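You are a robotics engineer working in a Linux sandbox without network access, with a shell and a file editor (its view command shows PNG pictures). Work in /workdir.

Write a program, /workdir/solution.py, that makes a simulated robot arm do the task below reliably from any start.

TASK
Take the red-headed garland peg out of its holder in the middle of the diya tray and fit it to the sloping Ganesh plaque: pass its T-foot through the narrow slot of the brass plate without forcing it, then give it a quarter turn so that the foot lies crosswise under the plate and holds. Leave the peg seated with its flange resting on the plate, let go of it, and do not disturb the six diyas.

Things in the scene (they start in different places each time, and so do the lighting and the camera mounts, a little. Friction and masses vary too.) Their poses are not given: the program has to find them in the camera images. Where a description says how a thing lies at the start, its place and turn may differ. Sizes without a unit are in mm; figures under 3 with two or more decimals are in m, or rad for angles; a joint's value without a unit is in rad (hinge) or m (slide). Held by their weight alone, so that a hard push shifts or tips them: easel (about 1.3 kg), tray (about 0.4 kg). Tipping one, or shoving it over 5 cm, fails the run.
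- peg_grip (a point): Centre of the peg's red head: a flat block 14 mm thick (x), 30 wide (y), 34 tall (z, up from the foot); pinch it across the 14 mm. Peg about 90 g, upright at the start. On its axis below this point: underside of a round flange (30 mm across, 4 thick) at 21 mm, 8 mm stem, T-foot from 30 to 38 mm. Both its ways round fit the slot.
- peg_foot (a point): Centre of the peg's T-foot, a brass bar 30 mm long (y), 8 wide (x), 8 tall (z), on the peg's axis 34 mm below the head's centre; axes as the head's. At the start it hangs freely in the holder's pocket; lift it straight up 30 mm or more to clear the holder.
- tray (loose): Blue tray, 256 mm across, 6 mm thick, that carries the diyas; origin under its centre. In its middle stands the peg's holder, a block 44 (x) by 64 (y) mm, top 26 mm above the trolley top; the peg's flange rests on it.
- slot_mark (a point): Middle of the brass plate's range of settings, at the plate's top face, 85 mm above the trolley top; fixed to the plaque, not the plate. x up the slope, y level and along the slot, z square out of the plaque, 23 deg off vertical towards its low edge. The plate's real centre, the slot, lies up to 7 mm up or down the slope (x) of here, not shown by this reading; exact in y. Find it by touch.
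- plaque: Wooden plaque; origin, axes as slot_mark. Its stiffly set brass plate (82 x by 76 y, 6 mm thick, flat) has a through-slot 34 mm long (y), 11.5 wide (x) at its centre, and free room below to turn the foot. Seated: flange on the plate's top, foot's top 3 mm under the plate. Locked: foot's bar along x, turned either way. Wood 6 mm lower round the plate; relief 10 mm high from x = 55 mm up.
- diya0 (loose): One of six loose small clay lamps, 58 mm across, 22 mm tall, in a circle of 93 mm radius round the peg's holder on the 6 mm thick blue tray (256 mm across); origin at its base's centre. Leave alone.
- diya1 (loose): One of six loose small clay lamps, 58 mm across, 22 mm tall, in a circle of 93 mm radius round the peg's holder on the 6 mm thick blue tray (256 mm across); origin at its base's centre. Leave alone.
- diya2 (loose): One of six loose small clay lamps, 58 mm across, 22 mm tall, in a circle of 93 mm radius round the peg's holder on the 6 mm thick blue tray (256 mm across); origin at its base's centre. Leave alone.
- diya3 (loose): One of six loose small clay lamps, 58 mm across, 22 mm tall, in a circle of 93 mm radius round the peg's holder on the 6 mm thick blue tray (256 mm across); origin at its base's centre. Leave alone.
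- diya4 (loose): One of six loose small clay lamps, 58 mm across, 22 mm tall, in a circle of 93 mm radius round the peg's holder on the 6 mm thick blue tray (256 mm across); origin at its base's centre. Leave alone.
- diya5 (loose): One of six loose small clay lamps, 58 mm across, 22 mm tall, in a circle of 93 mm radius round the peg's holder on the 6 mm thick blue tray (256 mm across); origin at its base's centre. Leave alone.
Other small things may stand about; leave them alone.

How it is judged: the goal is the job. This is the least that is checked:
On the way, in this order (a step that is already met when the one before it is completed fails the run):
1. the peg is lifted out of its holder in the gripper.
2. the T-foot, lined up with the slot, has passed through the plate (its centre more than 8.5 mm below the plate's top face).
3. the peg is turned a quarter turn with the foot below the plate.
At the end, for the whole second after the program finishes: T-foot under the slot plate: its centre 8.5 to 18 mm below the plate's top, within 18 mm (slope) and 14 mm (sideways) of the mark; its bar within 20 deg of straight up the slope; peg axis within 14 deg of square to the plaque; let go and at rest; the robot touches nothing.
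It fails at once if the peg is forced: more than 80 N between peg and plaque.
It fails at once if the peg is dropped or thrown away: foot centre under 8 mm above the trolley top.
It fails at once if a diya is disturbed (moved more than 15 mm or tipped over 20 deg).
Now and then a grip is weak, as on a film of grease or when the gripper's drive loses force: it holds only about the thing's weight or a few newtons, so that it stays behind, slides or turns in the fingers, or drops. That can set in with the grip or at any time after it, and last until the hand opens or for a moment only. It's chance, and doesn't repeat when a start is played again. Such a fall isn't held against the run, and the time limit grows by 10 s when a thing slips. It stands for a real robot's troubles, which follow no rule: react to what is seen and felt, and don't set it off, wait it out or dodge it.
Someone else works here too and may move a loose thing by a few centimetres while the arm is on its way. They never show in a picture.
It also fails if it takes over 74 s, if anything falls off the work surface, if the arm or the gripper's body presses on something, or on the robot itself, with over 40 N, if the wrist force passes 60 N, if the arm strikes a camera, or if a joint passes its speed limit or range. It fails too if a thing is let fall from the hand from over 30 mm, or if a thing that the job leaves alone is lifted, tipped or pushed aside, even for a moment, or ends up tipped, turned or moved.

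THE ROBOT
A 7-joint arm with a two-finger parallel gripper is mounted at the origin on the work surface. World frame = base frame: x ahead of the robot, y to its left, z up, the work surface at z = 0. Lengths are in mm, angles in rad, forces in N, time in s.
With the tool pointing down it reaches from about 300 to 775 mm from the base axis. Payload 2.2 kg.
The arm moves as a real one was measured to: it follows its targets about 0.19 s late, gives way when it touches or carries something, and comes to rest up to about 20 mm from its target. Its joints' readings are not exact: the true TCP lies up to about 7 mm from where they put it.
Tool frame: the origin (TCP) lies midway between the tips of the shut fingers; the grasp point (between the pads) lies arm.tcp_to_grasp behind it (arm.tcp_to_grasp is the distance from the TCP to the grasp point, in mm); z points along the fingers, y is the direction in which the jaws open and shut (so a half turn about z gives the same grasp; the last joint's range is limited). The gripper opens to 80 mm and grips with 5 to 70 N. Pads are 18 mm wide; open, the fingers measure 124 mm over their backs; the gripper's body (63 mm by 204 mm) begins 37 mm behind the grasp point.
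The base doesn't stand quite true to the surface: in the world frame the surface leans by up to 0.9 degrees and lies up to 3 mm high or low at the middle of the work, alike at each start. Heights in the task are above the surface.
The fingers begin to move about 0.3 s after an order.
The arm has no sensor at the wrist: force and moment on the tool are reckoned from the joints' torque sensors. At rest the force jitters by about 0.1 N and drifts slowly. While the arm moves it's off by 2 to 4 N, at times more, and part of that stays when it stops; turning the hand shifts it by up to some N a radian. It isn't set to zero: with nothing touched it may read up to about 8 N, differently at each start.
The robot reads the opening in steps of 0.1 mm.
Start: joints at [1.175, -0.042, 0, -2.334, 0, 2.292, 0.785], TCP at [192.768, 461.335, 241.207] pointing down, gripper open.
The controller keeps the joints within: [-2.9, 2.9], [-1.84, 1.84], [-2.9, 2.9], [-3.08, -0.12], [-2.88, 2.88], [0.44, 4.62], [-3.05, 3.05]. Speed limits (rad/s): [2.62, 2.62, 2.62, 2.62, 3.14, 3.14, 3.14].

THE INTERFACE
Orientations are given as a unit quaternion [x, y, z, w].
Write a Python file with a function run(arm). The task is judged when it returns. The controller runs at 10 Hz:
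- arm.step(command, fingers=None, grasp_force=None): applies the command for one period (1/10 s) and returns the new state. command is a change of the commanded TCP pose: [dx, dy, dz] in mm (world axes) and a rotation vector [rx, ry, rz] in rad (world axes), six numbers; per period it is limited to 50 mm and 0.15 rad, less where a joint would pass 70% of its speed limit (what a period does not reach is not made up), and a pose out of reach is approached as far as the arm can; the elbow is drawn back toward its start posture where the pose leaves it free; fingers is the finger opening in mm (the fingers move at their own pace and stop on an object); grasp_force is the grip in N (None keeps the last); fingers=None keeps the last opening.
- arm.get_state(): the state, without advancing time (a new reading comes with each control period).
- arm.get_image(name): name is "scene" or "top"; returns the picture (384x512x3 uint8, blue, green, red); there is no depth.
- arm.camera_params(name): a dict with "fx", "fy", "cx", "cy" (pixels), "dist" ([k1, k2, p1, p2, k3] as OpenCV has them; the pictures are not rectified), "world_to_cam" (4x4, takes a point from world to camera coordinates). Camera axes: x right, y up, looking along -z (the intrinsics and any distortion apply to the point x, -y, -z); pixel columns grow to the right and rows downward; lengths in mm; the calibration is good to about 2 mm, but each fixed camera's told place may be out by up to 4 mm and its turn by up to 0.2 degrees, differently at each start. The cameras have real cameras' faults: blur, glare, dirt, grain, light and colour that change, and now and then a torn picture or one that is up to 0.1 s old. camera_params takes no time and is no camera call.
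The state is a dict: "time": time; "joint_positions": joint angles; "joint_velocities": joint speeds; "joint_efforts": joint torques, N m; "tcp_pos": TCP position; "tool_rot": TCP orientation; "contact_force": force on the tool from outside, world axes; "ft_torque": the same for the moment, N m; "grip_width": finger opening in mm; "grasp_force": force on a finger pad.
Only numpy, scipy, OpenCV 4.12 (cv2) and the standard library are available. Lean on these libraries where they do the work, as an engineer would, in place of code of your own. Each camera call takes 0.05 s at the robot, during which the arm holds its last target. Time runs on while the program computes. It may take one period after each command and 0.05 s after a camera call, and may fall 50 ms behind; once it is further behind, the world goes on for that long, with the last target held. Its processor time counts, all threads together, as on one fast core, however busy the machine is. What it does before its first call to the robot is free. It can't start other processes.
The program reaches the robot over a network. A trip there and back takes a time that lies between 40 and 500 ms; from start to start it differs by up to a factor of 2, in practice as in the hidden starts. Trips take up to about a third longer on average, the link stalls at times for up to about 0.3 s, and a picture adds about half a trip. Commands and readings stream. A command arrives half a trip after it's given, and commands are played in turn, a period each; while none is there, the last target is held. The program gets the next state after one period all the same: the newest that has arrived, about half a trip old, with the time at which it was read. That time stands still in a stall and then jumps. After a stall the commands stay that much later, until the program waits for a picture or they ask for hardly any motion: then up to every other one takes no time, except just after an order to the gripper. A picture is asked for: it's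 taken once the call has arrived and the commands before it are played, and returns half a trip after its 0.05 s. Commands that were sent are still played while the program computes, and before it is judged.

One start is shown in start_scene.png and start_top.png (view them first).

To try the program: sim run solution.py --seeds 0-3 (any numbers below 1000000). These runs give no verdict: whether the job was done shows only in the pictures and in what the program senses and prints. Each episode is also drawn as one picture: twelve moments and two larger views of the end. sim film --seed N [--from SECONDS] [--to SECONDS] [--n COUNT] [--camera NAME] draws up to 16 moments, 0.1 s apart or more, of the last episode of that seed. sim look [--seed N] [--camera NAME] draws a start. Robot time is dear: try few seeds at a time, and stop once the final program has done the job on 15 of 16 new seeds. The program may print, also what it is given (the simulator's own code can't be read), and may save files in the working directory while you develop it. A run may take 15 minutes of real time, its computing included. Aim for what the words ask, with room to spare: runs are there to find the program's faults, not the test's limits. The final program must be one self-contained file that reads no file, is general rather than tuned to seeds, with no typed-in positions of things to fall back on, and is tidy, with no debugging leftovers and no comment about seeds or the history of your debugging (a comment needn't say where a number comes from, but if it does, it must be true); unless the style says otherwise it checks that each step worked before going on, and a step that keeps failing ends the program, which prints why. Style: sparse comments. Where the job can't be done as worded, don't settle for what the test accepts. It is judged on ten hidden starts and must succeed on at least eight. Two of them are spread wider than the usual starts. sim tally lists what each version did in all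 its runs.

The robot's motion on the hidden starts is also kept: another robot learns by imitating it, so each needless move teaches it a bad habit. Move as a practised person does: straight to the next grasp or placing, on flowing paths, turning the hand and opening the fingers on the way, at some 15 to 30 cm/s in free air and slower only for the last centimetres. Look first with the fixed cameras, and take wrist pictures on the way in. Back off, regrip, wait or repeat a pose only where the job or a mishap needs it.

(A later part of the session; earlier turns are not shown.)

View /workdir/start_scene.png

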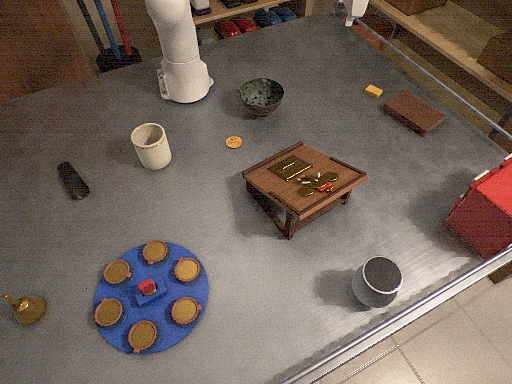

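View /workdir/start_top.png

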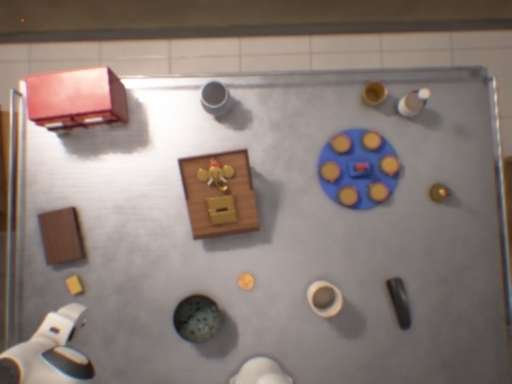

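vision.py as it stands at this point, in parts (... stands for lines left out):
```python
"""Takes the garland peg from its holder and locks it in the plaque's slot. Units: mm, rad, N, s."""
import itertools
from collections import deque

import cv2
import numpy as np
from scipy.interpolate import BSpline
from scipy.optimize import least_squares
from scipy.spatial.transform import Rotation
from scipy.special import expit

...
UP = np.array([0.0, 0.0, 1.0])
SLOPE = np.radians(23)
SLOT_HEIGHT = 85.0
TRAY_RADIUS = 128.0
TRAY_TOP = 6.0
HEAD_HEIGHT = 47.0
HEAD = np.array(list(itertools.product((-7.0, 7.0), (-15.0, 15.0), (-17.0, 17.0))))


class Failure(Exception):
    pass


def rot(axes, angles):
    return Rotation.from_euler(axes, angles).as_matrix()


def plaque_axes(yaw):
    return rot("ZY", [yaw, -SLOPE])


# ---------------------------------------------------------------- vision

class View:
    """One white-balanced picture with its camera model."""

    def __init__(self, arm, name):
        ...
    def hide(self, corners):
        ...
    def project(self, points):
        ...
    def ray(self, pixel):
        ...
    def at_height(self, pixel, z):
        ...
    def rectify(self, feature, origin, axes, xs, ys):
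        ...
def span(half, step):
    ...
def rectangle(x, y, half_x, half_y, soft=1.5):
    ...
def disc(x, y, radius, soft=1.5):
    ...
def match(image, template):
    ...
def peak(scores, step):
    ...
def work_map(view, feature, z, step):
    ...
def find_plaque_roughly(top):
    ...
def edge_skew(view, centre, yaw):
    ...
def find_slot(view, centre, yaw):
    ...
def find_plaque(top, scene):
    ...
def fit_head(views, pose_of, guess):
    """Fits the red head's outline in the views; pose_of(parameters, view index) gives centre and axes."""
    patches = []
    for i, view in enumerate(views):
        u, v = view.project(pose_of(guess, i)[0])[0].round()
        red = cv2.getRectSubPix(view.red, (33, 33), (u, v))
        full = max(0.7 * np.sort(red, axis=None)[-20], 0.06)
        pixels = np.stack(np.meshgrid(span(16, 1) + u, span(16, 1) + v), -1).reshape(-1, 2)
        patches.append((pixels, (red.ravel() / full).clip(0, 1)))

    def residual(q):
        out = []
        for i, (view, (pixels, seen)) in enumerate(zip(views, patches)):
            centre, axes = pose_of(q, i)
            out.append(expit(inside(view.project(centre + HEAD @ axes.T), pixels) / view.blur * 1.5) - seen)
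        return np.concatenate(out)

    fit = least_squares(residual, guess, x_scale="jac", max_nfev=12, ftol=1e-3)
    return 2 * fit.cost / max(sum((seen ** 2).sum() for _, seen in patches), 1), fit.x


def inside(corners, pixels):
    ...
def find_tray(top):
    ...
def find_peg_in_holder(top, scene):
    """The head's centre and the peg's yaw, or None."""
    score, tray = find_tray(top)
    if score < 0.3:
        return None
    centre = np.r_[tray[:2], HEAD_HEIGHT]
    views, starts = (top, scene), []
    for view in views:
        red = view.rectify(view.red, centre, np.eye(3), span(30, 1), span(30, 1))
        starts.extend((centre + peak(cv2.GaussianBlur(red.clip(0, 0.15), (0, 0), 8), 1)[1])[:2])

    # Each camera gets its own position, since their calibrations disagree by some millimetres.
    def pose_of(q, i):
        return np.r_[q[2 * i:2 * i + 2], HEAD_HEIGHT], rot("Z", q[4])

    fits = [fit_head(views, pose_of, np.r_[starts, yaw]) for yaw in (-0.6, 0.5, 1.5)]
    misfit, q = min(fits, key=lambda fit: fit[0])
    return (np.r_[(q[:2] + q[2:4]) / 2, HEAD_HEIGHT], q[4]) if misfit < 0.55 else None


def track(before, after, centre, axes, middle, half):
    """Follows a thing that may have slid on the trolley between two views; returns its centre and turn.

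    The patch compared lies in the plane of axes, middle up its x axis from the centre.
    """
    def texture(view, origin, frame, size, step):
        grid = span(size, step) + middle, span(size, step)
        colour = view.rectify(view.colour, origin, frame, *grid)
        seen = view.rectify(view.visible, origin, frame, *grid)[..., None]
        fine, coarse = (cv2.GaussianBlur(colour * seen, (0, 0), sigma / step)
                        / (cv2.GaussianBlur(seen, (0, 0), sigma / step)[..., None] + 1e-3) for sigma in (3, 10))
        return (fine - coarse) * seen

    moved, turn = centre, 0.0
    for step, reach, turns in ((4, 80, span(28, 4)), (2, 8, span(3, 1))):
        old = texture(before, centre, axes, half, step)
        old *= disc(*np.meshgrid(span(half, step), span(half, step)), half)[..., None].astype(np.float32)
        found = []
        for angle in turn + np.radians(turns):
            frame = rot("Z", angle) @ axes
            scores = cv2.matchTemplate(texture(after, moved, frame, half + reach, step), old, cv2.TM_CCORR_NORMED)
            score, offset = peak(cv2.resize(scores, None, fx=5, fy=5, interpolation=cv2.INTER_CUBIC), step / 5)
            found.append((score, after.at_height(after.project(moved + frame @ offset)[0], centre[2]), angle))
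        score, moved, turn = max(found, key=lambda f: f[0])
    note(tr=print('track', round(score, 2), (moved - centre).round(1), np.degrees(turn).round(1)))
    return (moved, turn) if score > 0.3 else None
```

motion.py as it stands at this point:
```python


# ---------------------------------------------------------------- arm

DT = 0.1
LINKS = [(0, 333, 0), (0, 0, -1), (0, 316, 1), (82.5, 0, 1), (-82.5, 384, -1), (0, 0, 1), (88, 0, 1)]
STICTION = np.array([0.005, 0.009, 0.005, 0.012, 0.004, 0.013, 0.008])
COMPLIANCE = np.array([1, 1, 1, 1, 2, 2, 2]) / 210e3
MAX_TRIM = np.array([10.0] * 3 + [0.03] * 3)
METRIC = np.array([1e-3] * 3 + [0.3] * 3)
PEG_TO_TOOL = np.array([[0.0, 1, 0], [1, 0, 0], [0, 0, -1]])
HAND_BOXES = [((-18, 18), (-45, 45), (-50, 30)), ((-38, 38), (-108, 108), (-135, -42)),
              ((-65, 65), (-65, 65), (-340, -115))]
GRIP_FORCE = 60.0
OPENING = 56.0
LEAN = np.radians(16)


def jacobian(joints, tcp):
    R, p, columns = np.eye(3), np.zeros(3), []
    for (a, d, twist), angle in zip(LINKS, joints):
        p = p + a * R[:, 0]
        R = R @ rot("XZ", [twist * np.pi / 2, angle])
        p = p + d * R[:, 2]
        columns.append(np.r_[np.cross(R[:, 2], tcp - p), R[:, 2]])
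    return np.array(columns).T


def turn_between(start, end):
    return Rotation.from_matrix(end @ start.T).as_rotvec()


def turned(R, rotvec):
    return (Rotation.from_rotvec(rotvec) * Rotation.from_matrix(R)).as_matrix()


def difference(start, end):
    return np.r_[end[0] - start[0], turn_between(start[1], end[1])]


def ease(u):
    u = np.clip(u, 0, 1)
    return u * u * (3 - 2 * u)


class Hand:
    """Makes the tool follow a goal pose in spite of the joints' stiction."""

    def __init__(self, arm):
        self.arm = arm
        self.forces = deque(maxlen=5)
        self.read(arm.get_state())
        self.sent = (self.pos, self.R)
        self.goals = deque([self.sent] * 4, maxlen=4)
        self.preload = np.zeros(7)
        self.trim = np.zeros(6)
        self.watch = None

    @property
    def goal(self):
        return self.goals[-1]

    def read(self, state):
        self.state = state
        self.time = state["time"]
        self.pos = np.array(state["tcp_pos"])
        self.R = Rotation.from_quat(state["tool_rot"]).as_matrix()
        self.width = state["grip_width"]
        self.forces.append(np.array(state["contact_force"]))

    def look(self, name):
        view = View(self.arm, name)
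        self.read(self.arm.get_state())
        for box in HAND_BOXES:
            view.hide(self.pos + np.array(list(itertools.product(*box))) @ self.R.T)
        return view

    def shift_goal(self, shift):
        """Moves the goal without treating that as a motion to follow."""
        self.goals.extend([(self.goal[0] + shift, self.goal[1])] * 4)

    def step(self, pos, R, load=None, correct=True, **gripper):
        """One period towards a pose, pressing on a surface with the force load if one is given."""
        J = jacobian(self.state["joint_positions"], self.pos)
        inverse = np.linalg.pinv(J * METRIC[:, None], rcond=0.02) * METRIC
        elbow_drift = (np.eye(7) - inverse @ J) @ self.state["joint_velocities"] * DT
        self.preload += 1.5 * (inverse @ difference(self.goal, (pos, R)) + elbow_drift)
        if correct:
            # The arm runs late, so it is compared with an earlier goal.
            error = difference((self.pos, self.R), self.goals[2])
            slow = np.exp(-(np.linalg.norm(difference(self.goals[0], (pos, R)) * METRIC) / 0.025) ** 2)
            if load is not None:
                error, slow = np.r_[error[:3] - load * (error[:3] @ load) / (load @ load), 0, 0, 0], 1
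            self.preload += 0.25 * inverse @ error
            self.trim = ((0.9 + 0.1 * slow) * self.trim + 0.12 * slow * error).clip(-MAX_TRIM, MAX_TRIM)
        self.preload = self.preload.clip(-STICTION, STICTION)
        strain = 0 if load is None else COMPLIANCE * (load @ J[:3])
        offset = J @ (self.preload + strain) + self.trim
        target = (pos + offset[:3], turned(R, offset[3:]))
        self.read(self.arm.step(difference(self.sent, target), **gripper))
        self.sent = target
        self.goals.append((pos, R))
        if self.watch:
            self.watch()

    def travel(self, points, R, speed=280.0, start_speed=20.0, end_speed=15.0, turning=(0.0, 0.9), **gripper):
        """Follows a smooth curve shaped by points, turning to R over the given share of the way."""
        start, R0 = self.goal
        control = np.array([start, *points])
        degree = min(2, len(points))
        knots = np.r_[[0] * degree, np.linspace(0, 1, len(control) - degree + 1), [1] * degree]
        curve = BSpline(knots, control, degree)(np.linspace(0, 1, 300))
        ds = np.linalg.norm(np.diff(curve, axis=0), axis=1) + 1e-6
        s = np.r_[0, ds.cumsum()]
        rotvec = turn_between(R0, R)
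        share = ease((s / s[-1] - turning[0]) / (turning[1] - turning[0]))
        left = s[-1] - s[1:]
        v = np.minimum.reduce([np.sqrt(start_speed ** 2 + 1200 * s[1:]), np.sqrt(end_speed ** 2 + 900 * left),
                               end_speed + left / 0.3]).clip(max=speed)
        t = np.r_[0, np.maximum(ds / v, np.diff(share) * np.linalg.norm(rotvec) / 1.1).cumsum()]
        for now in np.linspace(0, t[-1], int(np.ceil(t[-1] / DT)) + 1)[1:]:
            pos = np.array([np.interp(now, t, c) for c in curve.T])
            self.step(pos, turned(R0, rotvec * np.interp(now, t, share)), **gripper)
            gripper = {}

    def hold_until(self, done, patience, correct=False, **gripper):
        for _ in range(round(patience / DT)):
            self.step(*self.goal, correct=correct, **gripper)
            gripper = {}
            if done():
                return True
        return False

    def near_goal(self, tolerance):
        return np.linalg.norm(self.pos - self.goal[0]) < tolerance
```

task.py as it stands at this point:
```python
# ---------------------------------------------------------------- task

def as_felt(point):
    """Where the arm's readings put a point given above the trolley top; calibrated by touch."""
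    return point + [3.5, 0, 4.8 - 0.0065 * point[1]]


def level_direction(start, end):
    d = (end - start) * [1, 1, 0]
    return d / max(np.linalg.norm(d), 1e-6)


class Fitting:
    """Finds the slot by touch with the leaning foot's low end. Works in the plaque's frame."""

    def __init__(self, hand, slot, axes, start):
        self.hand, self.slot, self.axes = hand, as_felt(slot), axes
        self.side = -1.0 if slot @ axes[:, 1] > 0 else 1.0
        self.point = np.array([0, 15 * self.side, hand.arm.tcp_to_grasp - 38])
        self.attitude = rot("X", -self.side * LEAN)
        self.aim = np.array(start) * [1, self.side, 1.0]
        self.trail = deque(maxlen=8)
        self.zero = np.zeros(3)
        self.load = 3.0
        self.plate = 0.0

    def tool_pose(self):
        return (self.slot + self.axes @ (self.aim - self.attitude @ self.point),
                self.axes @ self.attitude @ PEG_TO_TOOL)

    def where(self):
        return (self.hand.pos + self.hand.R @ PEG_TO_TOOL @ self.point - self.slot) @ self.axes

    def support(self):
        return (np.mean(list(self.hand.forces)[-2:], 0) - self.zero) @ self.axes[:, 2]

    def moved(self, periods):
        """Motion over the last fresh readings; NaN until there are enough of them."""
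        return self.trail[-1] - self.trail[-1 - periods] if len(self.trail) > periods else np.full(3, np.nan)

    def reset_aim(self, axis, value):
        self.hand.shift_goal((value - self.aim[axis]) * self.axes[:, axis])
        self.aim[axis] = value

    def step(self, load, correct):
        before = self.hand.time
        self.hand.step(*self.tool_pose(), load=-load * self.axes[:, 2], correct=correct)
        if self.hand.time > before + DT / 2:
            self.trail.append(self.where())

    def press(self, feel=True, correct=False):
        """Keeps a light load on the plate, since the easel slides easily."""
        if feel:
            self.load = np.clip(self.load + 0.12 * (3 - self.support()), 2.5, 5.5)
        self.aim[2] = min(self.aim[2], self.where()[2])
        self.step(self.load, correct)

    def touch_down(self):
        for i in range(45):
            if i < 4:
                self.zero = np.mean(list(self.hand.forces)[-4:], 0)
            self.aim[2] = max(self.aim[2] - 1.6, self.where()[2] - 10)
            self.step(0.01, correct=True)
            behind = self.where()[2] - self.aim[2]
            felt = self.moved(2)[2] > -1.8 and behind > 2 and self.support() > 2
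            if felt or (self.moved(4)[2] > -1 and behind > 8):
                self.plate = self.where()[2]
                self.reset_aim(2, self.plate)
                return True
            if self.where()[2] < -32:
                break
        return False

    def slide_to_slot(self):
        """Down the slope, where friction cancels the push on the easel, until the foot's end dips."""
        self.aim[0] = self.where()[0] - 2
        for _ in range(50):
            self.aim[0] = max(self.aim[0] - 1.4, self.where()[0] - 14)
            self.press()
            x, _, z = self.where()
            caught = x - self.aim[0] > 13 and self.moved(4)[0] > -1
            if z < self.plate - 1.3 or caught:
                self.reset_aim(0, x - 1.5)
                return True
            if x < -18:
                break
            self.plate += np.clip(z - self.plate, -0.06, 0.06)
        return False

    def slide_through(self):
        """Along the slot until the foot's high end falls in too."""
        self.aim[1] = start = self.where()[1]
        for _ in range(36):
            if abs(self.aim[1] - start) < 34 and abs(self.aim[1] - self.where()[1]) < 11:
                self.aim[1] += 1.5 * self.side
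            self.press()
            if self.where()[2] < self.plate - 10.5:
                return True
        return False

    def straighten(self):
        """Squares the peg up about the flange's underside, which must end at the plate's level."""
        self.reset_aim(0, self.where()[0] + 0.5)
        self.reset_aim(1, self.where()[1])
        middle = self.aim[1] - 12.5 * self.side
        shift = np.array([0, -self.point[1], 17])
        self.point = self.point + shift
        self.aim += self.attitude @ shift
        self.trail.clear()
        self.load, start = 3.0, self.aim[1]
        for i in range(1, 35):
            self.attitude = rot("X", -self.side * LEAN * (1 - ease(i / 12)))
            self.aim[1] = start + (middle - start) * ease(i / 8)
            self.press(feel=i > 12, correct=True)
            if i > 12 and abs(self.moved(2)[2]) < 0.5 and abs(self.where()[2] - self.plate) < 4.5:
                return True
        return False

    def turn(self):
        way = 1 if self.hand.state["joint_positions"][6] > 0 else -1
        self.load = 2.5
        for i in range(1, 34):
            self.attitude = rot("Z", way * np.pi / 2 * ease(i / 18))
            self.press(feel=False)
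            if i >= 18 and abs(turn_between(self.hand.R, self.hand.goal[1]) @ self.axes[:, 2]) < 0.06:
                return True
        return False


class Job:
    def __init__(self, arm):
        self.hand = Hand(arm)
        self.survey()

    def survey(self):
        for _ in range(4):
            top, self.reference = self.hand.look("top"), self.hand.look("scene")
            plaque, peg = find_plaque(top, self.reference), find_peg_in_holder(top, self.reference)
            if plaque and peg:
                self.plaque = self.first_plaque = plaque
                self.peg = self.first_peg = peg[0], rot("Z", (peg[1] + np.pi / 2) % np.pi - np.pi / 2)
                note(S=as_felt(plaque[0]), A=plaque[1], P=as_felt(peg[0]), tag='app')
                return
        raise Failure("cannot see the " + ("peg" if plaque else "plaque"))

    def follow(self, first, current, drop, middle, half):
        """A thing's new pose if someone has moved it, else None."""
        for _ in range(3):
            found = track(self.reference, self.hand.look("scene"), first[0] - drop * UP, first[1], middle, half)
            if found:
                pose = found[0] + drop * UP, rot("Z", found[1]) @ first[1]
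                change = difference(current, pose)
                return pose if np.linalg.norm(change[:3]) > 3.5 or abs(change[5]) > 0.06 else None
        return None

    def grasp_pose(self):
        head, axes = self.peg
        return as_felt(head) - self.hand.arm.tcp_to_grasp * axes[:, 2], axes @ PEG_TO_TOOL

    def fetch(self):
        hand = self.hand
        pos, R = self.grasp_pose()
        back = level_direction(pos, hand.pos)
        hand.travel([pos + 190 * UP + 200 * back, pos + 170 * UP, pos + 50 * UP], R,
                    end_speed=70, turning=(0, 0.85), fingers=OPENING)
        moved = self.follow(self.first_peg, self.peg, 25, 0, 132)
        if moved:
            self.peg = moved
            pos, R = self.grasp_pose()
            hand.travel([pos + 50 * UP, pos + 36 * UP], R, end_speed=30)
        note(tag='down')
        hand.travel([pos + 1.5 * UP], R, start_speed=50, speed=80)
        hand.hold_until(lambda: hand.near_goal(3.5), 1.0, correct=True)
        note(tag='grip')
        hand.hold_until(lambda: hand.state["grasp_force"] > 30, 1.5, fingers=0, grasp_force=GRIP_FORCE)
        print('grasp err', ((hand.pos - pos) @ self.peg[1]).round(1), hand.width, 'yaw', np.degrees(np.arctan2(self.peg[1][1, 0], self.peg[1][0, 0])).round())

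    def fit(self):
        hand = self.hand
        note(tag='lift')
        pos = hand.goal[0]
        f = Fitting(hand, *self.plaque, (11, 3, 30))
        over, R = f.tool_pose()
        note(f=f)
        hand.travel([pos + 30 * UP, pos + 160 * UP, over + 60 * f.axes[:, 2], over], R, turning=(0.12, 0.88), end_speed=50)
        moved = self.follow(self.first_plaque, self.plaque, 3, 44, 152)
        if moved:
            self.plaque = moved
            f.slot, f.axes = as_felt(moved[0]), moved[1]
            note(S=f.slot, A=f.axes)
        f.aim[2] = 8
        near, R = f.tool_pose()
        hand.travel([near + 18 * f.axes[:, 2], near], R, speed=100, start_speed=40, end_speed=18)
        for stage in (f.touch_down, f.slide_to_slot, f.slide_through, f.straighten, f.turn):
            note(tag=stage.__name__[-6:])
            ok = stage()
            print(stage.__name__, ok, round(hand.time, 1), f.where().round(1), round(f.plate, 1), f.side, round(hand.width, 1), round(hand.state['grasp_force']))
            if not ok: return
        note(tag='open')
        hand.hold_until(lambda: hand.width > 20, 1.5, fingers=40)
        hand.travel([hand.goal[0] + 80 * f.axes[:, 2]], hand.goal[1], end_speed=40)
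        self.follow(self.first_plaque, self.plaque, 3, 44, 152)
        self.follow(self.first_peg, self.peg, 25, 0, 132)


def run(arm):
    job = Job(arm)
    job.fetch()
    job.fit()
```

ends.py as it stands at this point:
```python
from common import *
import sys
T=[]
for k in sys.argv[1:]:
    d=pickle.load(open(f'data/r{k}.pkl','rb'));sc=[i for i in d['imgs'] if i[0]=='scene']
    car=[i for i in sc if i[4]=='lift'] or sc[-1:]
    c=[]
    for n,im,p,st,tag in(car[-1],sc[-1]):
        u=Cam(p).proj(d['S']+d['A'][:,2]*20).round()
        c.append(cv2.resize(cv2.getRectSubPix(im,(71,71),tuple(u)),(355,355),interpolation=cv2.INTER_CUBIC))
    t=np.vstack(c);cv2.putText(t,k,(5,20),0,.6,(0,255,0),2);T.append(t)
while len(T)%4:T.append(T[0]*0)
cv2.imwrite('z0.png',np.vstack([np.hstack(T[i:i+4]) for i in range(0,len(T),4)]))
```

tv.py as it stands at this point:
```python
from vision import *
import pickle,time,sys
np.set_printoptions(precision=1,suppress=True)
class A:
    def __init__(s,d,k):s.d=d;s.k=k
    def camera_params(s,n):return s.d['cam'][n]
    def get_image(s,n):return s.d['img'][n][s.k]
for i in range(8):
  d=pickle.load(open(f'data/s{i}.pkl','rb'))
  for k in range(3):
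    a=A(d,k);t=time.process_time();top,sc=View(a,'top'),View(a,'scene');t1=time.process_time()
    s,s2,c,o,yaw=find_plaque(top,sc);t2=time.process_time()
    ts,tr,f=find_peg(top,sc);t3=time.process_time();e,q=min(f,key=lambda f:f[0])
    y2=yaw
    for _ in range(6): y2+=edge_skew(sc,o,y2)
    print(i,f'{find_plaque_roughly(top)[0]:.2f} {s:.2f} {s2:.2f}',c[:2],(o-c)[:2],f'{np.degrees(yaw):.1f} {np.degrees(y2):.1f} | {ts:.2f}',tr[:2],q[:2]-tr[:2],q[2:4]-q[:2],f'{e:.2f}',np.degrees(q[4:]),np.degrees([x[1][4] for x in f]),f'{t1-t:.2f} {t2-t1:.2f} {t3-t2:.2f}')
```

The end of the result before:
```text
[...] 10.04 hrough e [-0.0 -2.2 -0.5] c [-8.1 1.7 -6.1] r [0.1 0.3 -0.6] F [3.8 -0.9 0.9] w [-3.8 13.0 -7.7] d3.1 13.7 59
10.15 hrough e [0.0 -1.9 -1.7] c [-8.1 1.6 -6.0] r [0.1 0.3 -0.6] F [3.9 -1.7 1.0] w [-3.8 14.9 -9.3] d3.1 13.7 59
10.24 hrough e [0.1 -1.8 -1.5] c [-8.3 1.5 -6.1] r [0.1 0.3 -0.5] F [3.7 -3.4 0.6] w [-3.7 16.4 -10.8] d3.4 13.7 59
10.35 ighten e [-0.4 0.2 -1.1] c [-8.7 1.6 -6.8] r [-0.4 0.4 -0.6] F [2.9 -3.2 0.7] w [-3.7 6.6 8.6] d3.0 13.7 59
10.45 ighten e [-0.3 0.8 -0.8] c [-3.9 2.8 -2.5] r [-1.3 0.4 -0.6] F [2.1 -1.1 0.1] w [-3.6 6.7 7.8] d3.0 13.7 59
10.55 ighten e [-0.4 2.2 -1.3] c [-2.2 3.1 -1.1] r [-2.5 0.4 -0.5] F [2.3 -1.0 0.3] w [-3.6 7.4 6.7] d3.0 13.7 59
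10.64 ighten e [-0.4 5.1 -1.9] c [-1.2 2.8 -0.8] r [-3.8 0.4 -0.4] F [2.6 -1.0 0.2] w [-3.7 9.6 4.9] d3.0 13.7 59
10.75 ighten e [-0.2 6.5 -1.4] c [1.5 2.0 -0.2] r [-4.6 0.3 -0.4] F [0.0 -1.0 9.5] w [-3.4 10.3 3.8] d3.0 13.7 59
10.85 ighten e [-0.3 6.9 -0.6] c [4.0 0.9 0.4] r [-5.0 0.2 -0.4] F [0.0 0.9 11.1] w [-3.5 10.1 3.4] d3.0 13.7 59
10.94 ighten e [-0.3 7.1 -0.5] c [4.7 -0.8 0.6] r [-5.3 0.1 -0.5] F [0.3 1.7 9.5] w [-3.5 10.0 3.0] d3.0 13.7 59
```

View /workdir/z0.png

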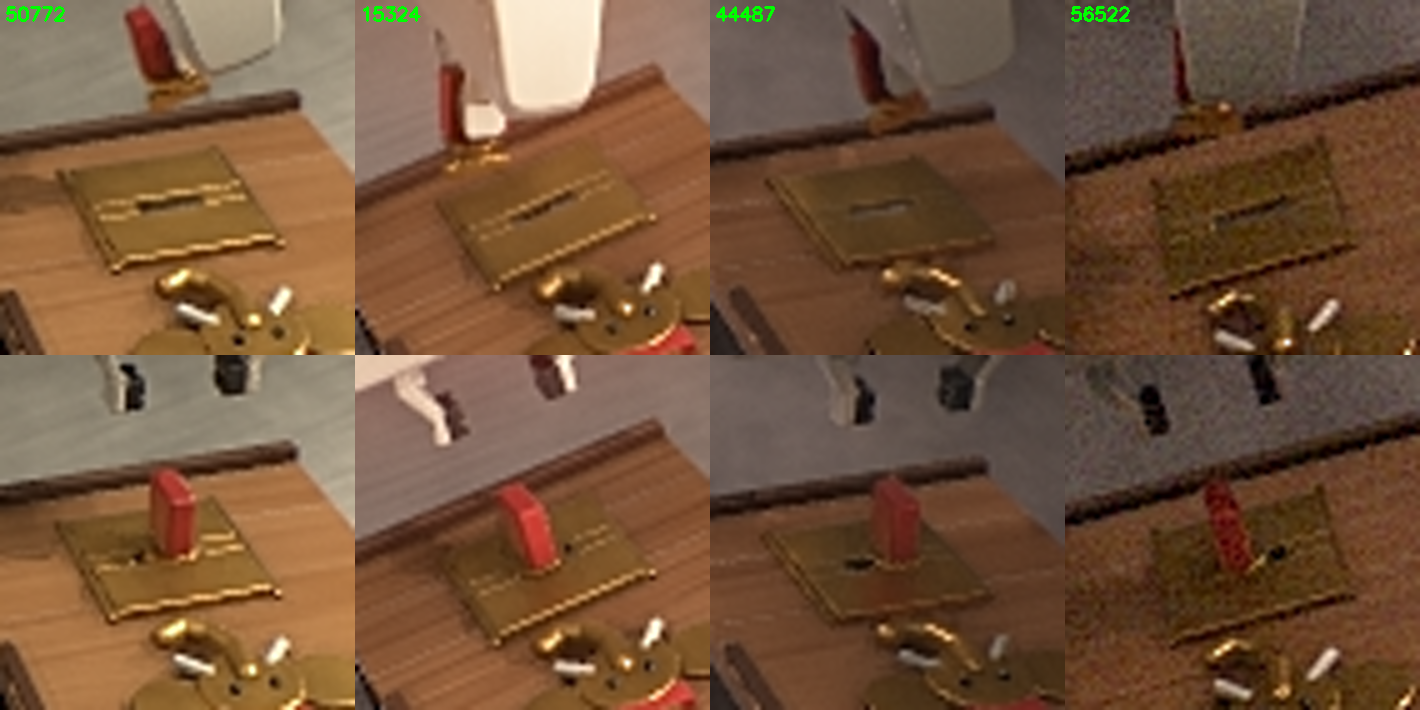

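```bash
cd /workdir; python3 - <<'E'
s=open('vision.py').read()
s=s.replace('''class Failure(Exception):
    pass
''','''class Failure(Exception):
    """The job cannot go on."""


class Mishap(Exception):
    """The peg is no longer where it should be and has to be looked for."""


class WeakGrip(Exception):
    """The peg is still between the fingers, but they have lost their force."""
''')
s=s.replace('''def track(''','''def find_peg_in_slot(views, slot, axes):
    """The head's centre and the peg's turn from the slot's direction, or None."""
    centre, starts = slot + 21 * axes[:, 2], []
    for view in views:
        red = view.rectify(view.red, centre, axes, span(26, 1), span(26, 1))
        starts.extend(peak(cv2.GaussianBlur(red.clip(0.04, 0.15), (0, 0), 8), 1)[1][:2])

    def pose_of(q, i):
        return centre + axes[:, :2] @ q[2 * i:2 * i + 2], axes @ rot("Z", q[-1])

    fits = [fit_head(views, pose_of, np.r_[starts, angle]) for angle in (0.1, 0.8, 1.57, 2.4)]
    misfit, q = min(fits, key=lambda fit: fit[0])
    offset = q[:-1].reshape(-1, 2).mean(0)
    note(tr=print('in slot', [(round(m, 2), round(np.degrees(q[-1]))) for m, q in fits], offset.round(1)))
    if misfit > 0.45 or abs(offset[0]) > 14 or abs(offset[1]) > 20:
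        return None
    return centre + axes[:, :2] @ offset, half_turn_range(q[-1])


def track(''')
s=s.replace('''def plaque_axes''','''def half_turn_range(angle):
    return (angle + np.pi / 2) % np.pi - np.pi / 2


def plaque_axes''')
s=s.replace('''"""The head's centre and the peg's yaw, or None."""''','''"""The head's centre and the peg's axes, or None."""''')
s=s.replace('''    return (np.r_[(q[:2] + q[2:4]) / 2, HEAD_HEIGHT], q[4]) if misfit < 0.55 else None''','''    if misfit > 0.55:
        return None
    return np.r_[(q[:2] + q[2:4]) / 2, HEAD_HEIGHT], rot("Z", half_turn_range(q[4]))''')
open('vision.py','w').write(s)

s=open('motion.py').read()
s=s.replace('''load=None, correct=True, **gripper):
        """One period towards a pose, pressing on a surface with the force load if one is given."""''','''load=np.zeros(3), free=None, **gripper):
        """One period towards a pose while pressing with the force load.

        In contact, free holds as columns the directions in which errors may still be corrected.
        """''')
a=s.index("        if correct:");b=s.index("        target = (pos")
s=s[:a]+'''        # The arm runs late, so it is compared with an earlier goal.
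        error = difference((self.pos, self.R), self.goals[2])
        if free is None:
            slow = np.exp(-(np.linalg.norm(difference(self.goals[0], (pos, R)) * METRIC) / 0.025) ** 2)
        else:
            error, slow = np.r_[free @ free.T @ error[:3], 0, 0, 0], 1
        self.preload = (self.preload + 0.25 * inverse @ error).clip(-STICTION, STICTION)
        self.trim = ((0.9 + 0.1 * slow) * self.trim + 0.12 * slow * error).clip(-MAX_TRIM, MAX_TRIM)
        offset = J @ (self.preload + COMPLIANCE * (load @ J[:3])) + self.trim
'''+s[b:]
s=s.replace('''patience, correct=False, **gripper):''','''patience, load=np.zeros(3), free=NO_DIRECTION, **gripper):''').replace("correct=correct, **gripper","load, free, **gripper")
s=s.replace("PEG_TO_TOOL =","NO_DIRECTION = np.zeros((3, 0))\nPEG_TO_TOOL =",1)
s=s.replace('''        self.forces.append(''','''        self.squeeze = state["grasp_force"]
        self.forces.append(''')
s=s.replace('''    def shift_goal''','''    @contextmanager
    def watching(self, check):
        """Calls check after every period."""
        outer, self.watch = self.watch, check
        try:
            yield
        finally:
            self.watch = outer

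    def shift_goal''')
s=s.replace("start_speed=20.0, end_speed=15.0, turning=(0.0, 0.9), **gripper):","start_speed=20.0, end_speed=15.0, accel=600.0,\n               turning=(0.0, 0.9), **gripper):").replace("1200 * s[1:]","2 * accel * s[1:]")
open('motion.py','w').write(s)
s=open('vision.py').read().replace("import deque\n","import deque\nfrom contextlib import contextmanager\n");open('vision.py','w').write(s)

s=open('task.py').read()
s=s.replace("def step(self, load, correct):","def step(self, load, free):").replace("load=-load * self.axes[:, 2], correct=correct)","-load * self.axes[:, 2], self.axes[:, list(free)])")
s=s.replace("feel=True, correct=False","feel=True, free=()").replace("self.step(self.load, correct)","self.step(self.load, free)").replace("self.step(0.01, correct=True)","self.step(0, free=(0, 1))").replace("feel=i > 12, correct=True","feel=i > 12, free=(0, 1)")
s=s.replace('''            if z < self.plate - 1.3 or caught:
''','''            if caught:
                self.plate = max(self.plate, 0)  # The foot may have come down inside the slot.
            if caught or z < self.plate - 1.3:
''')
s=s.replace("- 12.5 * self.side","- 11 * self.side").replace("abs(self.where()[2] - self.plate) < 4.5","self.where()[2] < self.plate + 4.5")
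s=s.replace("self.where()[0] - 2\n","self.where()[0] - 1\n").replace("self.aim[0] - 1.4","self.aim[0] - 1.3").replace("        self.load = 3.0\n        self.plate","        self.load = 2.5\n        self.plate").replace("2.5, 5.5)","2, 5.5)")
s=s[:s.index("    def turn(self)")]+'''    def insert(self):
        return self.slide_through() and self.straighten()

    def adopt_seated(self, angle):
        """Starts from a peg that already stands in the slot, turned by angle."""
        self.point = np.array([0, 0, self.hand.arm.tcp_to_grasp - 21])
        self.attitude = rot("Z", angle)
        self.aim = self.where()

    def turn(self, start, end):
        self.load = 2.5
        periods = round(4 + 9 * abs(end - start))
        for i in range(1, periods + 16):
            self.attitude = rot("Z", start + (end - start) * ease(i / periods))
            self.press(feel=False, free=(1,))
            if i >= periods and abs(turn_between(self.hand.R, self.hand.goal[1]) @ self.axes[:, 2]) < 0.08:
                return True
        return False

    def withdraw(self):
        """Lifts the peg off the plate, working it along the slot if the foot is hooked."""
        self.reset_aim(0, self.where()[0] + 1)
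        self.reset_aim(1, self.where()[1])
        clear, hooked = self.where()[2] + 24, 0
        self.trail.clear()
        for _ in range(70):
            hooked += self.moved(4)[2] < 1.5
            if hooked:
                self.aim[1] += np.clip(8 * np.sin(hooked / 5) + self.point[1] - self.aim[1], -2, 2)
            self.aim[2] = min(self.aim[2] + 4, self.where()[2] + 11)
            self.step(0, free=(1,))
            if self.where()[2] > clear:
                return
        raise Failure("the peg is stuck in the slot")


class Job:
    def __init__(self, arm):
        self.hand = Hand(arm)
        self.reference = None
        self.plaque = self.plaque_seen = self.peg = self.peg_seen = None
        self.gripped_at = self.last_held = None
        self.weak_periods = 0

    def perform(self):
        for _ in range(4):
            in_slot = self.survey()
            try:
                if not in_slot:
                    self.fit_from_holder()
                elif not is_locked(in_slot):
                    self.finish_turn(*in_slot)
                return
            except Mishap as mishap:
                print(f"Looking again: {mishap}.")
                self.clear_view()
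        raise Failure("the peg could not be fitted in four attempts")

    # Seeing

    def survey(self):
        """Locates plaque and peg; returns the peg's pose if it already stands in the slot."""
        for _ in range(4):
            views = self.hand.look("top"), self.hand.look("scene")
            self.reference = views[1]
            self.plaque = self.plaque_seen = find_plaque(*views)
            self.peg = self.peg_seen = find_peg_in_holder(*views)
            if self.plaque:
                note(S=as_felt(self.plaque[0]), A=self.plaque[1], tag='app', **({'P': as_felt(self.peg[0])} if self.peg else {}))
                in_slot = None if self.peg else find_peg_in_slot(views, *self.plaque)
                if self.peg or in_slot:
                    return in_slot
        raise Failure("the peg is neither in its holder nor in the slot" if self.plaque else "no plaque in sight")

    def follow(self, seen, current, drop, middle, half):
        """A thing's new pose if someone has moved it since the last look, else None."""
        for _ in range(3):
            found = track(self.reference, self.hand.look("scene"), seen[0] - drop * UP, seen[1], middle, half)
            if found:
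                pose = found[0] + drop * UP, rot("Z", found[1]) @ seen[1]
                change = difference(current, pose)
                return pose if np.linalg.norm(change[:3]) > 3 or abs(change[5]) > 0.06 else None
        return None

    def follow_tray(self):
        moved = self.follow(self.peg_seen, self.peg, drop=25, middle=0, half=132)
        self.peg = moved or self.peg
        return bool(moved)

    def follow_plaque(self):
        self.plaque = self.follow(self.plaque_seen, self.plaque, drop=3, middle=44, half=152) or self.plaque

    def clear_view(self):
        hand = self.hand
        note(tag='clear')
        pos = hand.goal[0]
        aside = np.r_[340 * level_direction(np.zeros(3), pos)[:2], 280]
        out = pos - 70 * hand.goal[1][:, 2]
        hand.hold_until(lambda: hand.width > 20 or hand.width < 8, 1.0, fingers=OPENING)
        hand.travel([out, np.r_[out[:2], 280], aside], PEG_TO_TOOL, turning=(0.2, 0.9))

    # Gripping

    def grasp_pose(self, head, axes):
        return as_felt(head) - self.hand.arm.tcp_to_grasp * axes[:, 2], axes @ PEG_TO_TOOL

    def holds_firmly(self):
        return 12 < self.hand.width < 15.5 and self.hand.squeeze > GRIP_FORCE / 3

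    def close(self):
        hand = self.hand
        hand.hold_until(lambda: self.holds_firmly() or hand.width < 8, 1.6, fingers=0, grasp_force=GRIP_FORCE)
        self.gripped_at, self.last_held, self.weak_periods = (hand.pos, hand.goal[1]), hand.pos, 0
        return self.holds_firmly()

    def open(self, width, **options):
        enough = min(width - 4, max(self.hand.width, 14) + 6)
        if not self.hand.hold_until(lambda: self.hand.width > enough, 2.0, fingers=width, **options):
            raise Failure("the gripper does not open")

    def regrip(self):
        print("Weak grip: gripping again.")
        for _ in range(2):
            self.open(36)
            if self.close():
                return
        raise Mishap("the fingers get no hold on the head")

    def close_in(self, pos, R):
        """The last centimetres to a grasp pose, and the grip."""
        hand = self.hand
        note(tag='down')
        zero = np.mean(hand.forces, 0)

        def check_way():
            if hand.squeeze > 3.5 or (zero - hand.forces[-1]) @ R[:, 2] > 10:
                hand.shift_goal(hand.pos - 5 * R[:, 2] - hand.goal[0])
                raise Mishap("a finger met something on the way down")

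        with hand.watching(check_way):
            hand.travel([pos - 1.5 * R[:, 2]], R, start_speed=50, speed=80)
            if not hand.near_goal(3.5):
                hand.hold_until(lambda: hand.near_goal(3.5), 1.0, free=None)
        note(tag='grip')
        if not self.close():
            if not 12 < hand.width < 20:
                self.open(OPENING)
                raise Mishap("the fingers missed the head")
            self.regrip()
        note(tr=print('grasp err', ((hand.pos - pos) @ R).round(1), round(hand.time, 1)))

    def check_held(self):
        if self.hand.width < 8:
            raise Mishap("the peg slipped out of the fingers")
        self.last_held = self.hand.pos

    def check_firm(self):
        self.check_held()
        self.weak_periods = 0 if self.hand.squeeze > GRIP_FORCE / 5 else self.weak_periods + 1
        if self.weak_periods >= (1 if self.at_holder(15) else 5):
            raise WeakGrip

    def at_holder(self, within):
        return np.linalg.norm(self.last_held - self.gripped_at[0]) < within

    def put_back(self):
        """Sets the peg down in its holder, where the fingers can open safely."""
        hand = self.hand
        note(tag='back')
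        pos, R = self.gripped_at
        if not self.at_holder(15):
            here = hand.goal[0]
            far = np.linalg.norm((here - pos)[:2]) > 60
            over = [np.r_[here[:2], max(here[2], 200)], pos + 160 * UP] if far else []
            hand.travel([*over, pos + 60 * UP, pos + 28 * UP], R, speed=200, accel=300, turning=(0.1, 0.8))
            hand.hold_until(lambda: hand.near_goal(2.5), 1.0, free=None)
        hand.travel([pos], R, speed=30)
        for i in range(40):
            if hand.pos[2] < pos[2] + 4:
                return
            hand.step(pos + np.clip(i - 4, 0, 7) * np.array([np.cos(i / 2.5), np.sin(i / 2.5), 0]), R, free=NO_DIRECTION)
        if not self.holds_firmly():
            raise Failure("the grip is weak and the peg does not go back into its holder")

    # The job's steps

    def fit_from_holder(self):
        hand = self.hand
        pos, R = self.grasp_pose(*self.peg)
        back = level_direction(pos, hand.pos) * min(200, np.linalg.norm((pos - hand.pos)[:2]) / 2)
        self.pick([pos + 190 * UP + back, pos + 170 * UP])
        for _ in range(4):
            try:
                fitting = self.carry_and_insert()
            except Mishap:
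                if not self.at_holder(38):
                    raise
                print("The peg stayed behind: picking it again.")
                self.open(OPENING)
                self.pick([])
                continue
            if fitting:
                return self.lock(fitting, 0, np.copysign(np.pi / 2, hand.state["joint_positions"][6]))
        raise Failure("the grip on the peg keeps failing")

    def pick(self, way):
        pos, R = self.grasp_pose(*self.peg)
        self.hand.travel([*way, pos + 50 * UP], R, end_speed=70, turning=(0, 0.85), fingers=OPENING)
        if self.follow_tray():
            pos, R = self.grasp_pose(*self.peg)
            self.hand.travel([pos + 50 * UP, pos + 36 * UP], R, end_speed=25)
        self.close_in(pos, R)

    def carry_and_insert(self):
        """Returns the fitting once the peg is seated, or None after a fresh grip in the holder."""
        try:
            with self.hand.watching(self.check_firm):
                self.carry()
                return self.seek_slot()
        except WeakGrip:
            with self.hand.watching(self.check_held):
                self.put_back()
            if self.hand.pos[2] < self.gripped_at[0][2] + 5:
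                self.regrip()
            return None

    def carry(self):
        note(tag='lift')
        pos = self.hand.goal[0]
        over, R = Fitting(self.hand, *self.plaque, (*SEARCH_STARTS[0], 30)).tool_pose()
        self.hand.travel([pos + 30 * UP, pos + 160 * UP, over + 60 * self.plaque[1][:, 2], over], R,
                         accel=350, end_speed=50, turning=(0.12, 0.88))

    def seek_slot(self):
        for start in SEARCH_STARTS:
            self.follow_plaque()
            fitting = Fitting(self.hand, *self.plaque, (*start, 9))
            note(f=fitting, S=fitting.slot, A=fitting.axes, tag='near')
            near, R = fitting.tool_pose()
            self.hand.travel([near + 17 * fitting.axes[:, 2], near], R, speed=100, start_speed=40, end_speed=18)
            if fitting.touch_down() and fitting.slide_to_slot():
                with self.hand.watching(self.check_held):
                    if fitting.slide_through() and fitting.straighten():
                        return fitting
            print("The foot did not go in.")
            fitting.withdraw()
        raise Failure("the slot could not be found by touch")

    def lock(self, fitting, start, end):
        hand, normal = self.hand, fitting.axes[:, 2]
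        if not self.holds_firmly():
            self.regrip()
        turned_fully = fitting.turn(start, end)
        if hand.width > 15.5:  # The peg has lagged behind the jaws; a fresh grip squares it up.
            self.regrip()
        note(tag='open')
        self.open(44, load=-2 * normal)
        hand.travel([hand.goal[0] + 90 * normal], hand.goal[1], end_speed=40)
        if not (turned_fully and is_locked(find_peg_in_slot([hand.look("scene")], *self.plaque))):
            raise Mishap("the peg does not look locked")

    def finish_turn(self, head, angle):
        axes = self.plaque[1]
        pos, R = self.grasp_pose(head, axes @ rot("Z", angle))
        self.hand.travel([pos + 130 * axes[:, 2], pos + 45 * axes[:, 2]], R, end_speed=40, fingers=OPENING)
        self.close_in(pos, R)
        fitting = Fitting(self.hand, *self.plaque, (0, 0, 0))
        fitting.adopt_seated(angle)
        end = np.copysign(np.pi / 2, angle)
        if abs(self.hand.state["joint_positions"][6] - (end - angle)) > 2.7:
            end = -end
        self.lock(fitting, angle, end)


def is_locked(in_slot):
    return in_slot is not None and abs(in_slot[1]) > np.radians(74)


def run(arm):
    try:
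        Job(arm).perform()
        print("The peg is seated and locked.")
    except Failure as failure:
        print(f"Stopped: {failure}.")
'''
s=s.replace('''    def insert(self):
        return self.slide_through() and self.straighten()

''','')
s=s.replace("def as_felt","# Where the foot's low end comes down: up the slope from the slot as seen, and along it.\nSEARCH_STARTS = [(11, 3), (22, 9), (22, -4), (16, 3)]\n\n\ndef as_felt",1)
open('task.py','w').write(s)
E
cat >> dbg.py <<'E'
def _wrap(n):
    g=getattr(Fitting,n)
    def w(f,*a):
        note(tag=n[-6:],f=f);r=g(f,*a)
        print(' ',n,r,round(f.hand.time,1),f.where().round(1),round(f.plate,1),f.side,round(f.hand.width,1),round(f.hand.squeeze));return r
    setattr(Fitting,n,w)
for _n in('touch_down','slide_to_slot','slide_through','straighten','turn','withdraw'):_wrap(_n)
np.set_printoptions(legacy='1.25')
E
cat vision.py motion.py task.py dbg.py > dev.py
cat > tv2.py <<'E'
import vision as V,pickle,sys,numpy as np
V.note=lambda **k:0
np.set_printoptions(legacy='1.25')
class A:
    def __init__(s,i):s.i=i
    def camera_params(s,n):return s.i[2]
    def get_image(s,n):return s.i[1]
for k in sys.argv[1:]:
    d=pickle.load(open(f'data/r{k}.pkl','rb'));I=d['imgs'];v=[V.View(A(i),i[0]) for i in I]
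    slot,ax=V.find_plaque(v[0],v[1]);s2=V.find_slot(v[1],slot,np.arctan2(ax[1,0],ax[0,0]))[1]
    last=[x for x,i in zip(v,I) if i[0]=='scene'][-1]
    print(k);m=V.track(v[1],last,s2-[0,0,3],ax,44,152)
    p=V.find_peg_in_holder(v[0],v[1]);V.track(v[1],last,p[0]-[0,0,25],p[1],0,132)
    V.find_peg_in_slot([last],m[0]+[0,0,3],ax)
E
python3 tv2.py 50772 15324 44487 56522
```

```text
50772
track 0.81 [14.  -8.3  0. ] 0.0
track 0.96 [-0.  0.  0.] 0.0
in slot [(0.93, -22), (0.19, 76), (0.19, 77), (0.19, 77)] [-6.4  5.5]
15324
track 0.81 [-13.   21.2   0. ] 0.0
track 0.94 [-0.6 -0.1  0. ] 0.0
in slot [(0.79, -12), (0.07, 84), (0.07, 84), (0.07, 84)] [-6.6  0.5]
44487
track 0.75 [-0.8 -1.9  0. ] 0.0
track 0.94 [0.3 0.3 0. ] 0.0
in slot [(0.3, 55), (0.3, 55), (0.16, 77), (0.66, 152)] [-4.1 11.5]
56522
track 0.54 [-3.5  0.9  0. ] 0.0
track 0.88 [-0.6  0.6  0. ] 0.0
in slot [(1.44, 1), (0.41, 93), (0.39, 93), (0.42, 93)] [-2.7 -5.9]
```

```bash
cd /workdir; python3 - <<'E'
s=open('vision.py').read()
s=s.replace('''        full = max(0.7 * np.sort(red, axis=None)[-20], 0.06)
''','''        red = cv2.GaussianBlur(red, (0, 0), 0.6) - max(np.median(red), 0)
        full = max(np.sort(red, axis=None)[-20], 0.07)
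''').replace("(red.ravel() / full).clip(0, 1)","((red.ravel() / full - 0.1) / 0.65).clip(0, 1)")
s=s.replace("misfit > 0.45 or","misfit > 0.5 or")
open('vision.py','w').write(s)
s=open('task.py').read()
s=s.replace("np.radians(74)","np.radians(70)")
open('task.py','w').write(s)
E
python3 tv2.py 50772 15324 44487 56522 | grep slot
cat > tv.py <<'E'
from vision import *
import pickle
class A:
    def __init__(s,d,k):s.d=d;s.k=k
    def camera_params(s,n):return s.d['cam'][n]
    def get_image(s,n):return s.d['img'][n][s.k]
for i in range(8):
  d=pickle.load(open(f'data/s{i}.pkl','rb'))
  for k in range(3):
    a=A(d,k);p,R=find_peg_in_holder(View(a,'top'),View(a,'scene'));print(p[:2].round(1),np.degrees(np.arctan2(R[1,0],R[0,0])).round(),end=' | ')
  print()
E
python3 tv.py; cat vision.py motion.py task.py dbg.py > dev.py; sim run dev.py --seeds 6-11 | grep -v drawn
```

```text
in slot [(1.01, -23), (0.24, 75), (0.24, 75), (0.24, 75)] [-6.2  5.7]
in slot [(0.97, -11), (0.1, 82), (0.1, 82), (0.1, 82)] [-6.6  0.5]
in slot [(0.32, 57), (0.32, 58), (0.21, 74), (0.76, 155)] [-4.1 11.7]
in slot [(1.46, 2), (0.36, 92), (0.35, 93), (0.36, 93)] [-3.1 -5.8]
[ 653.8 -257. ] 20.0 | [ 653.5 -257. ] 18.0 | [ 653.8 -257. ] 21.0 | 
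[681.6 223.8] 8.0 | [681.5 223.9] 8.0 | [681.6 223.8] 8.0 | 
[ 657.7 -209.3] -33.0 | [ 657.8 -209.3] -33.0 | [ 658.  -209.2] -33.0 | 
[471.3 241.7] -33.0 | [471.2 241.7] -33.0 | [471.2 241.6] -34.0 | 
[ 571.4 -280. ] -51.0 | [ 571.3 -279.9] -52.0 | [ 571.3 -280. ] -51.0 | 
[506.5 310.3] -46.0 | [506.5 310.2] -46.0 | [506.3 310.1] -42.0 | 
[ 542.5 -199.2] -49.0 | [ 542.4 -199.1] -43.0 | [ 542.8 -199. ] -38.0 | 
[609.1 301.9] 27.0 | [609.1 301.9] 27.0 | [609.  301.9] 27.0 | 
seed 6: ran (18.18 s, 0.32 s of it while the program computed)
  peaks (forces smoothed over 0.04 s; joint_speed as a share of its limit): {'wrist_N': 11.27, 'joint_speed': 0.37}
  printed:
    track 0.75 [ 0.6  0.1 -0. ] 0.0
    grasp err [0.8 2.7 1.9] 6.0
    track 0.72 [0.  0.4 0. ] 0.0
      touch_down True 9.9 [11.4 -3.6  0.5] 0.5 -1.0 13.7 60
      slide_to_slot True 10.7 [ 1.3 -3.3 -2.9] 0.1 -1.0 13.7 60
      slide_through True 11.7 [ -0.8 -15.  -12.2] 0.1 -1.0 13.7 60
      straighten True 13.1 [-0.4 -2.4  1.7] 0.1 -1.0 13.7 60
      turn True 15.1 [ 3.2 -2.1  1.7] 0.1 -1.0 13.7 60
    in slot [(1.15, -24), (0.34, 74), (0.34, 75), (0.34, 76)] [-8.2  4.4]
    The peg is seated and locked.
    id 55481 S [623.  69.  89.] P [ 546. -199.   53.]
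seed 7: ran (25.17 s, 0.21 s of it while the program computed)
  peaks (forces smoothed over 0.04 s; joint_speed as a share of its limit): {'wrist_N': 9.96, 'joint_speed': 0.4}
  printed:
    track 0.83 [0.4 0.2 0. ] 0.0
    grasp err [0.8 0.4 1.3] 4.8
    Weak grip: gripping again.
    track 0.88 [ 0.3 -0.1  0. ] 0.0
      touch_down True 12.3 [12.1  2.7 -5.8] -5.8 1.0 13.7 60
      slide_to_slot True 13.2 [12.6  2.4 -6.2] 0 1.0 13.7 60
      slide_through False 16.8 [17.  28.5 -6.1] 0 1.0 13.7 60
    The foot did not go in.
    Stopped: the peg is stuck in the slot.
    id 77766 S [ 649. -259.   91.] P [613. 302.  50.]
seed 8: ran (18.51 s, 0.27 s of it while the program computed)
  peaks (forces smoothed over 0.04 s; joint_speed as a share of its limit): {'wrist_N': 9.38, 'joint_speed': 0.41}; upsets: ['easel was moved 16 mm at 8.5 s']
  printed:
    track 0.75 [-0.1 -0.4  0. ] 0.0
    grasp err [-0.1  2.6  1.1] 6.1
    track 0.84 [ 8.9 12.9  0. ] 0.0
      touch_down True 10.3 [11.6 -2.6  2.1] 2.1 -1.0 13.7 60
      slide_to_slot True 11.3 [-3.4 -3.4 -5.3] 1.6 -1.0 13.7 60
      slide_through True 11.9 [-3.6 -7.4 -9.1] 1.6 -1.0 13.7 60
      straighten True 13.3 [-1.8  7.6  2.7] 1.6 -1.0 13.7 60
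      turn True 15.4 [2.5 4.2 2. ] 1.6 -1.0 13.7 60
    in slot [(0.3, 26), (0.3, 28), (0.1, 77), (0.27, 138)] [-2.4  5.6]
    The peg is seated and locked.
    id 65594 S [573. 230.  88.] P [ 589. -212.   53.]
seed 9: ran (22.17 s, 0.51 s of it while the program computed)
  peaks (forces smoothed over 0.04 s; joint_speed as a share of its limit): {'wrist_N': 10.35, 'joint_speed': 0.48}; upsets: ['easel was moved 22 mm at 7.2 s']
  printed:
    track 0.81 [-0.3 -0.3  0. ] 0.0
    grasp err [0.1 0.8 1.6] 4.8
    track 0.79 [-18.9 -10.8   0. ] 0.0
      touch_down True 9.5 [13.3  0.1 -1.7] -1.7 1.0 13.9 58
      slide_to_slot True 10.9 [-2.7  2.7 -6.5] -2.5 1.0 13.9 58
      slide_through True 12.0 [ -3.   16.1 -13.5] -2.5 1.0 13.9 58
      straighten True 13.3 [-4.8  3.   0.3] -2.5 1.0 13.9 58
      turn True 15.2 [2.  3.7 0.3] -2.5 1.0 13.9 58
    in slot [(0.97, -3), (0.13, 86), (0.13, 86), (0.12, 86)] [-15.3  11.9]
    Looking again: the peg does not look locked.
    Stopped: no plaque in sight.
    id 54986 S [ 547. -244.   91.] P [561. 189.  51.]
seed 10: ran (18.3 s, 0.29 s of it while the program computed)
  peaks (forces smoothed over 0.04 s; joint_speed as a share of its limit): {'wrist_N': 9.81, 'joint_speed': 0.33}
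  printed:
    track 0.76 [-0.1  0.4  0. ] 0.0
    grasp err [-1.4  1.6  1.9] 6.0
    track 0.89 [ 0.3 -0.   0. ] 0.0
      touch_down True 9.8 [11.6 -3.1  0.8] 0.8 -1.0 13.7 60
      slide_to_slot True 10.9 [ 1.8 -1.9 -2.4] 0.3 -1.0 13.7 60
      slide_through True 11.8 [ -2.9 -14.2 -11.6] 0.3 -1.0 13.7 60
      straighten True 13.1 [-1.2 -0.4  2.9] 0.3 -1.0 13.7 60
      turn True 15.2 [ 3.3 -3.3  1.8] 0.3 -1.0 13.7 60
    in slot [(1.0, -20), (0.23, 74), (0.23, 74), (0.24, 77)] [-6.   4.4]
    The peg is seated and locked.
    id 36802 S [675.  66.  89.] P [ 590. -201.   53.]
seed 11: ran (17.98 s, 0.28 s of it while the program computed)
  peaks (forces smoothed over 0.04 s; joint_speed as a share of its limit): {'wrist_N': 11.55, 'joint_speed': 0.66}
  printed:
    track 0.74 [0.3 0.2 0. ] 0.0
    grasp err [1.2 2.  0.7] 5.9
    track 0.83 [0. 0. 0.] 0.0
      touch_down True 10.9 [11.4  0.3 -3.6] -3.6 -1.0 13.7 60
      slide_to_slot True 11.7 [-2.5 -4.8 -8.2] -4.0 -1.0 13.7 60
      slide_through True 11.9 [ -3.5  -9.6 -14.7] -4.0 -1.0 13.7 60
      straighten True 13.1 [-1.7  3.3 -1.6] -4.0 -1.0 13.7 60
      turn True 15.1 [-1.   3.7 -3.3] -4.0 -1.0 13.7 60
    in slot [(0.25, 57), (0.25, 57), (0.19, 82), (0.2, 83)] [-2.2 -1.2]
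    The peg is seated and locked.
    id 8084 S [484. 297.  88.] P [ 619. -196.   53.]
6 run
```

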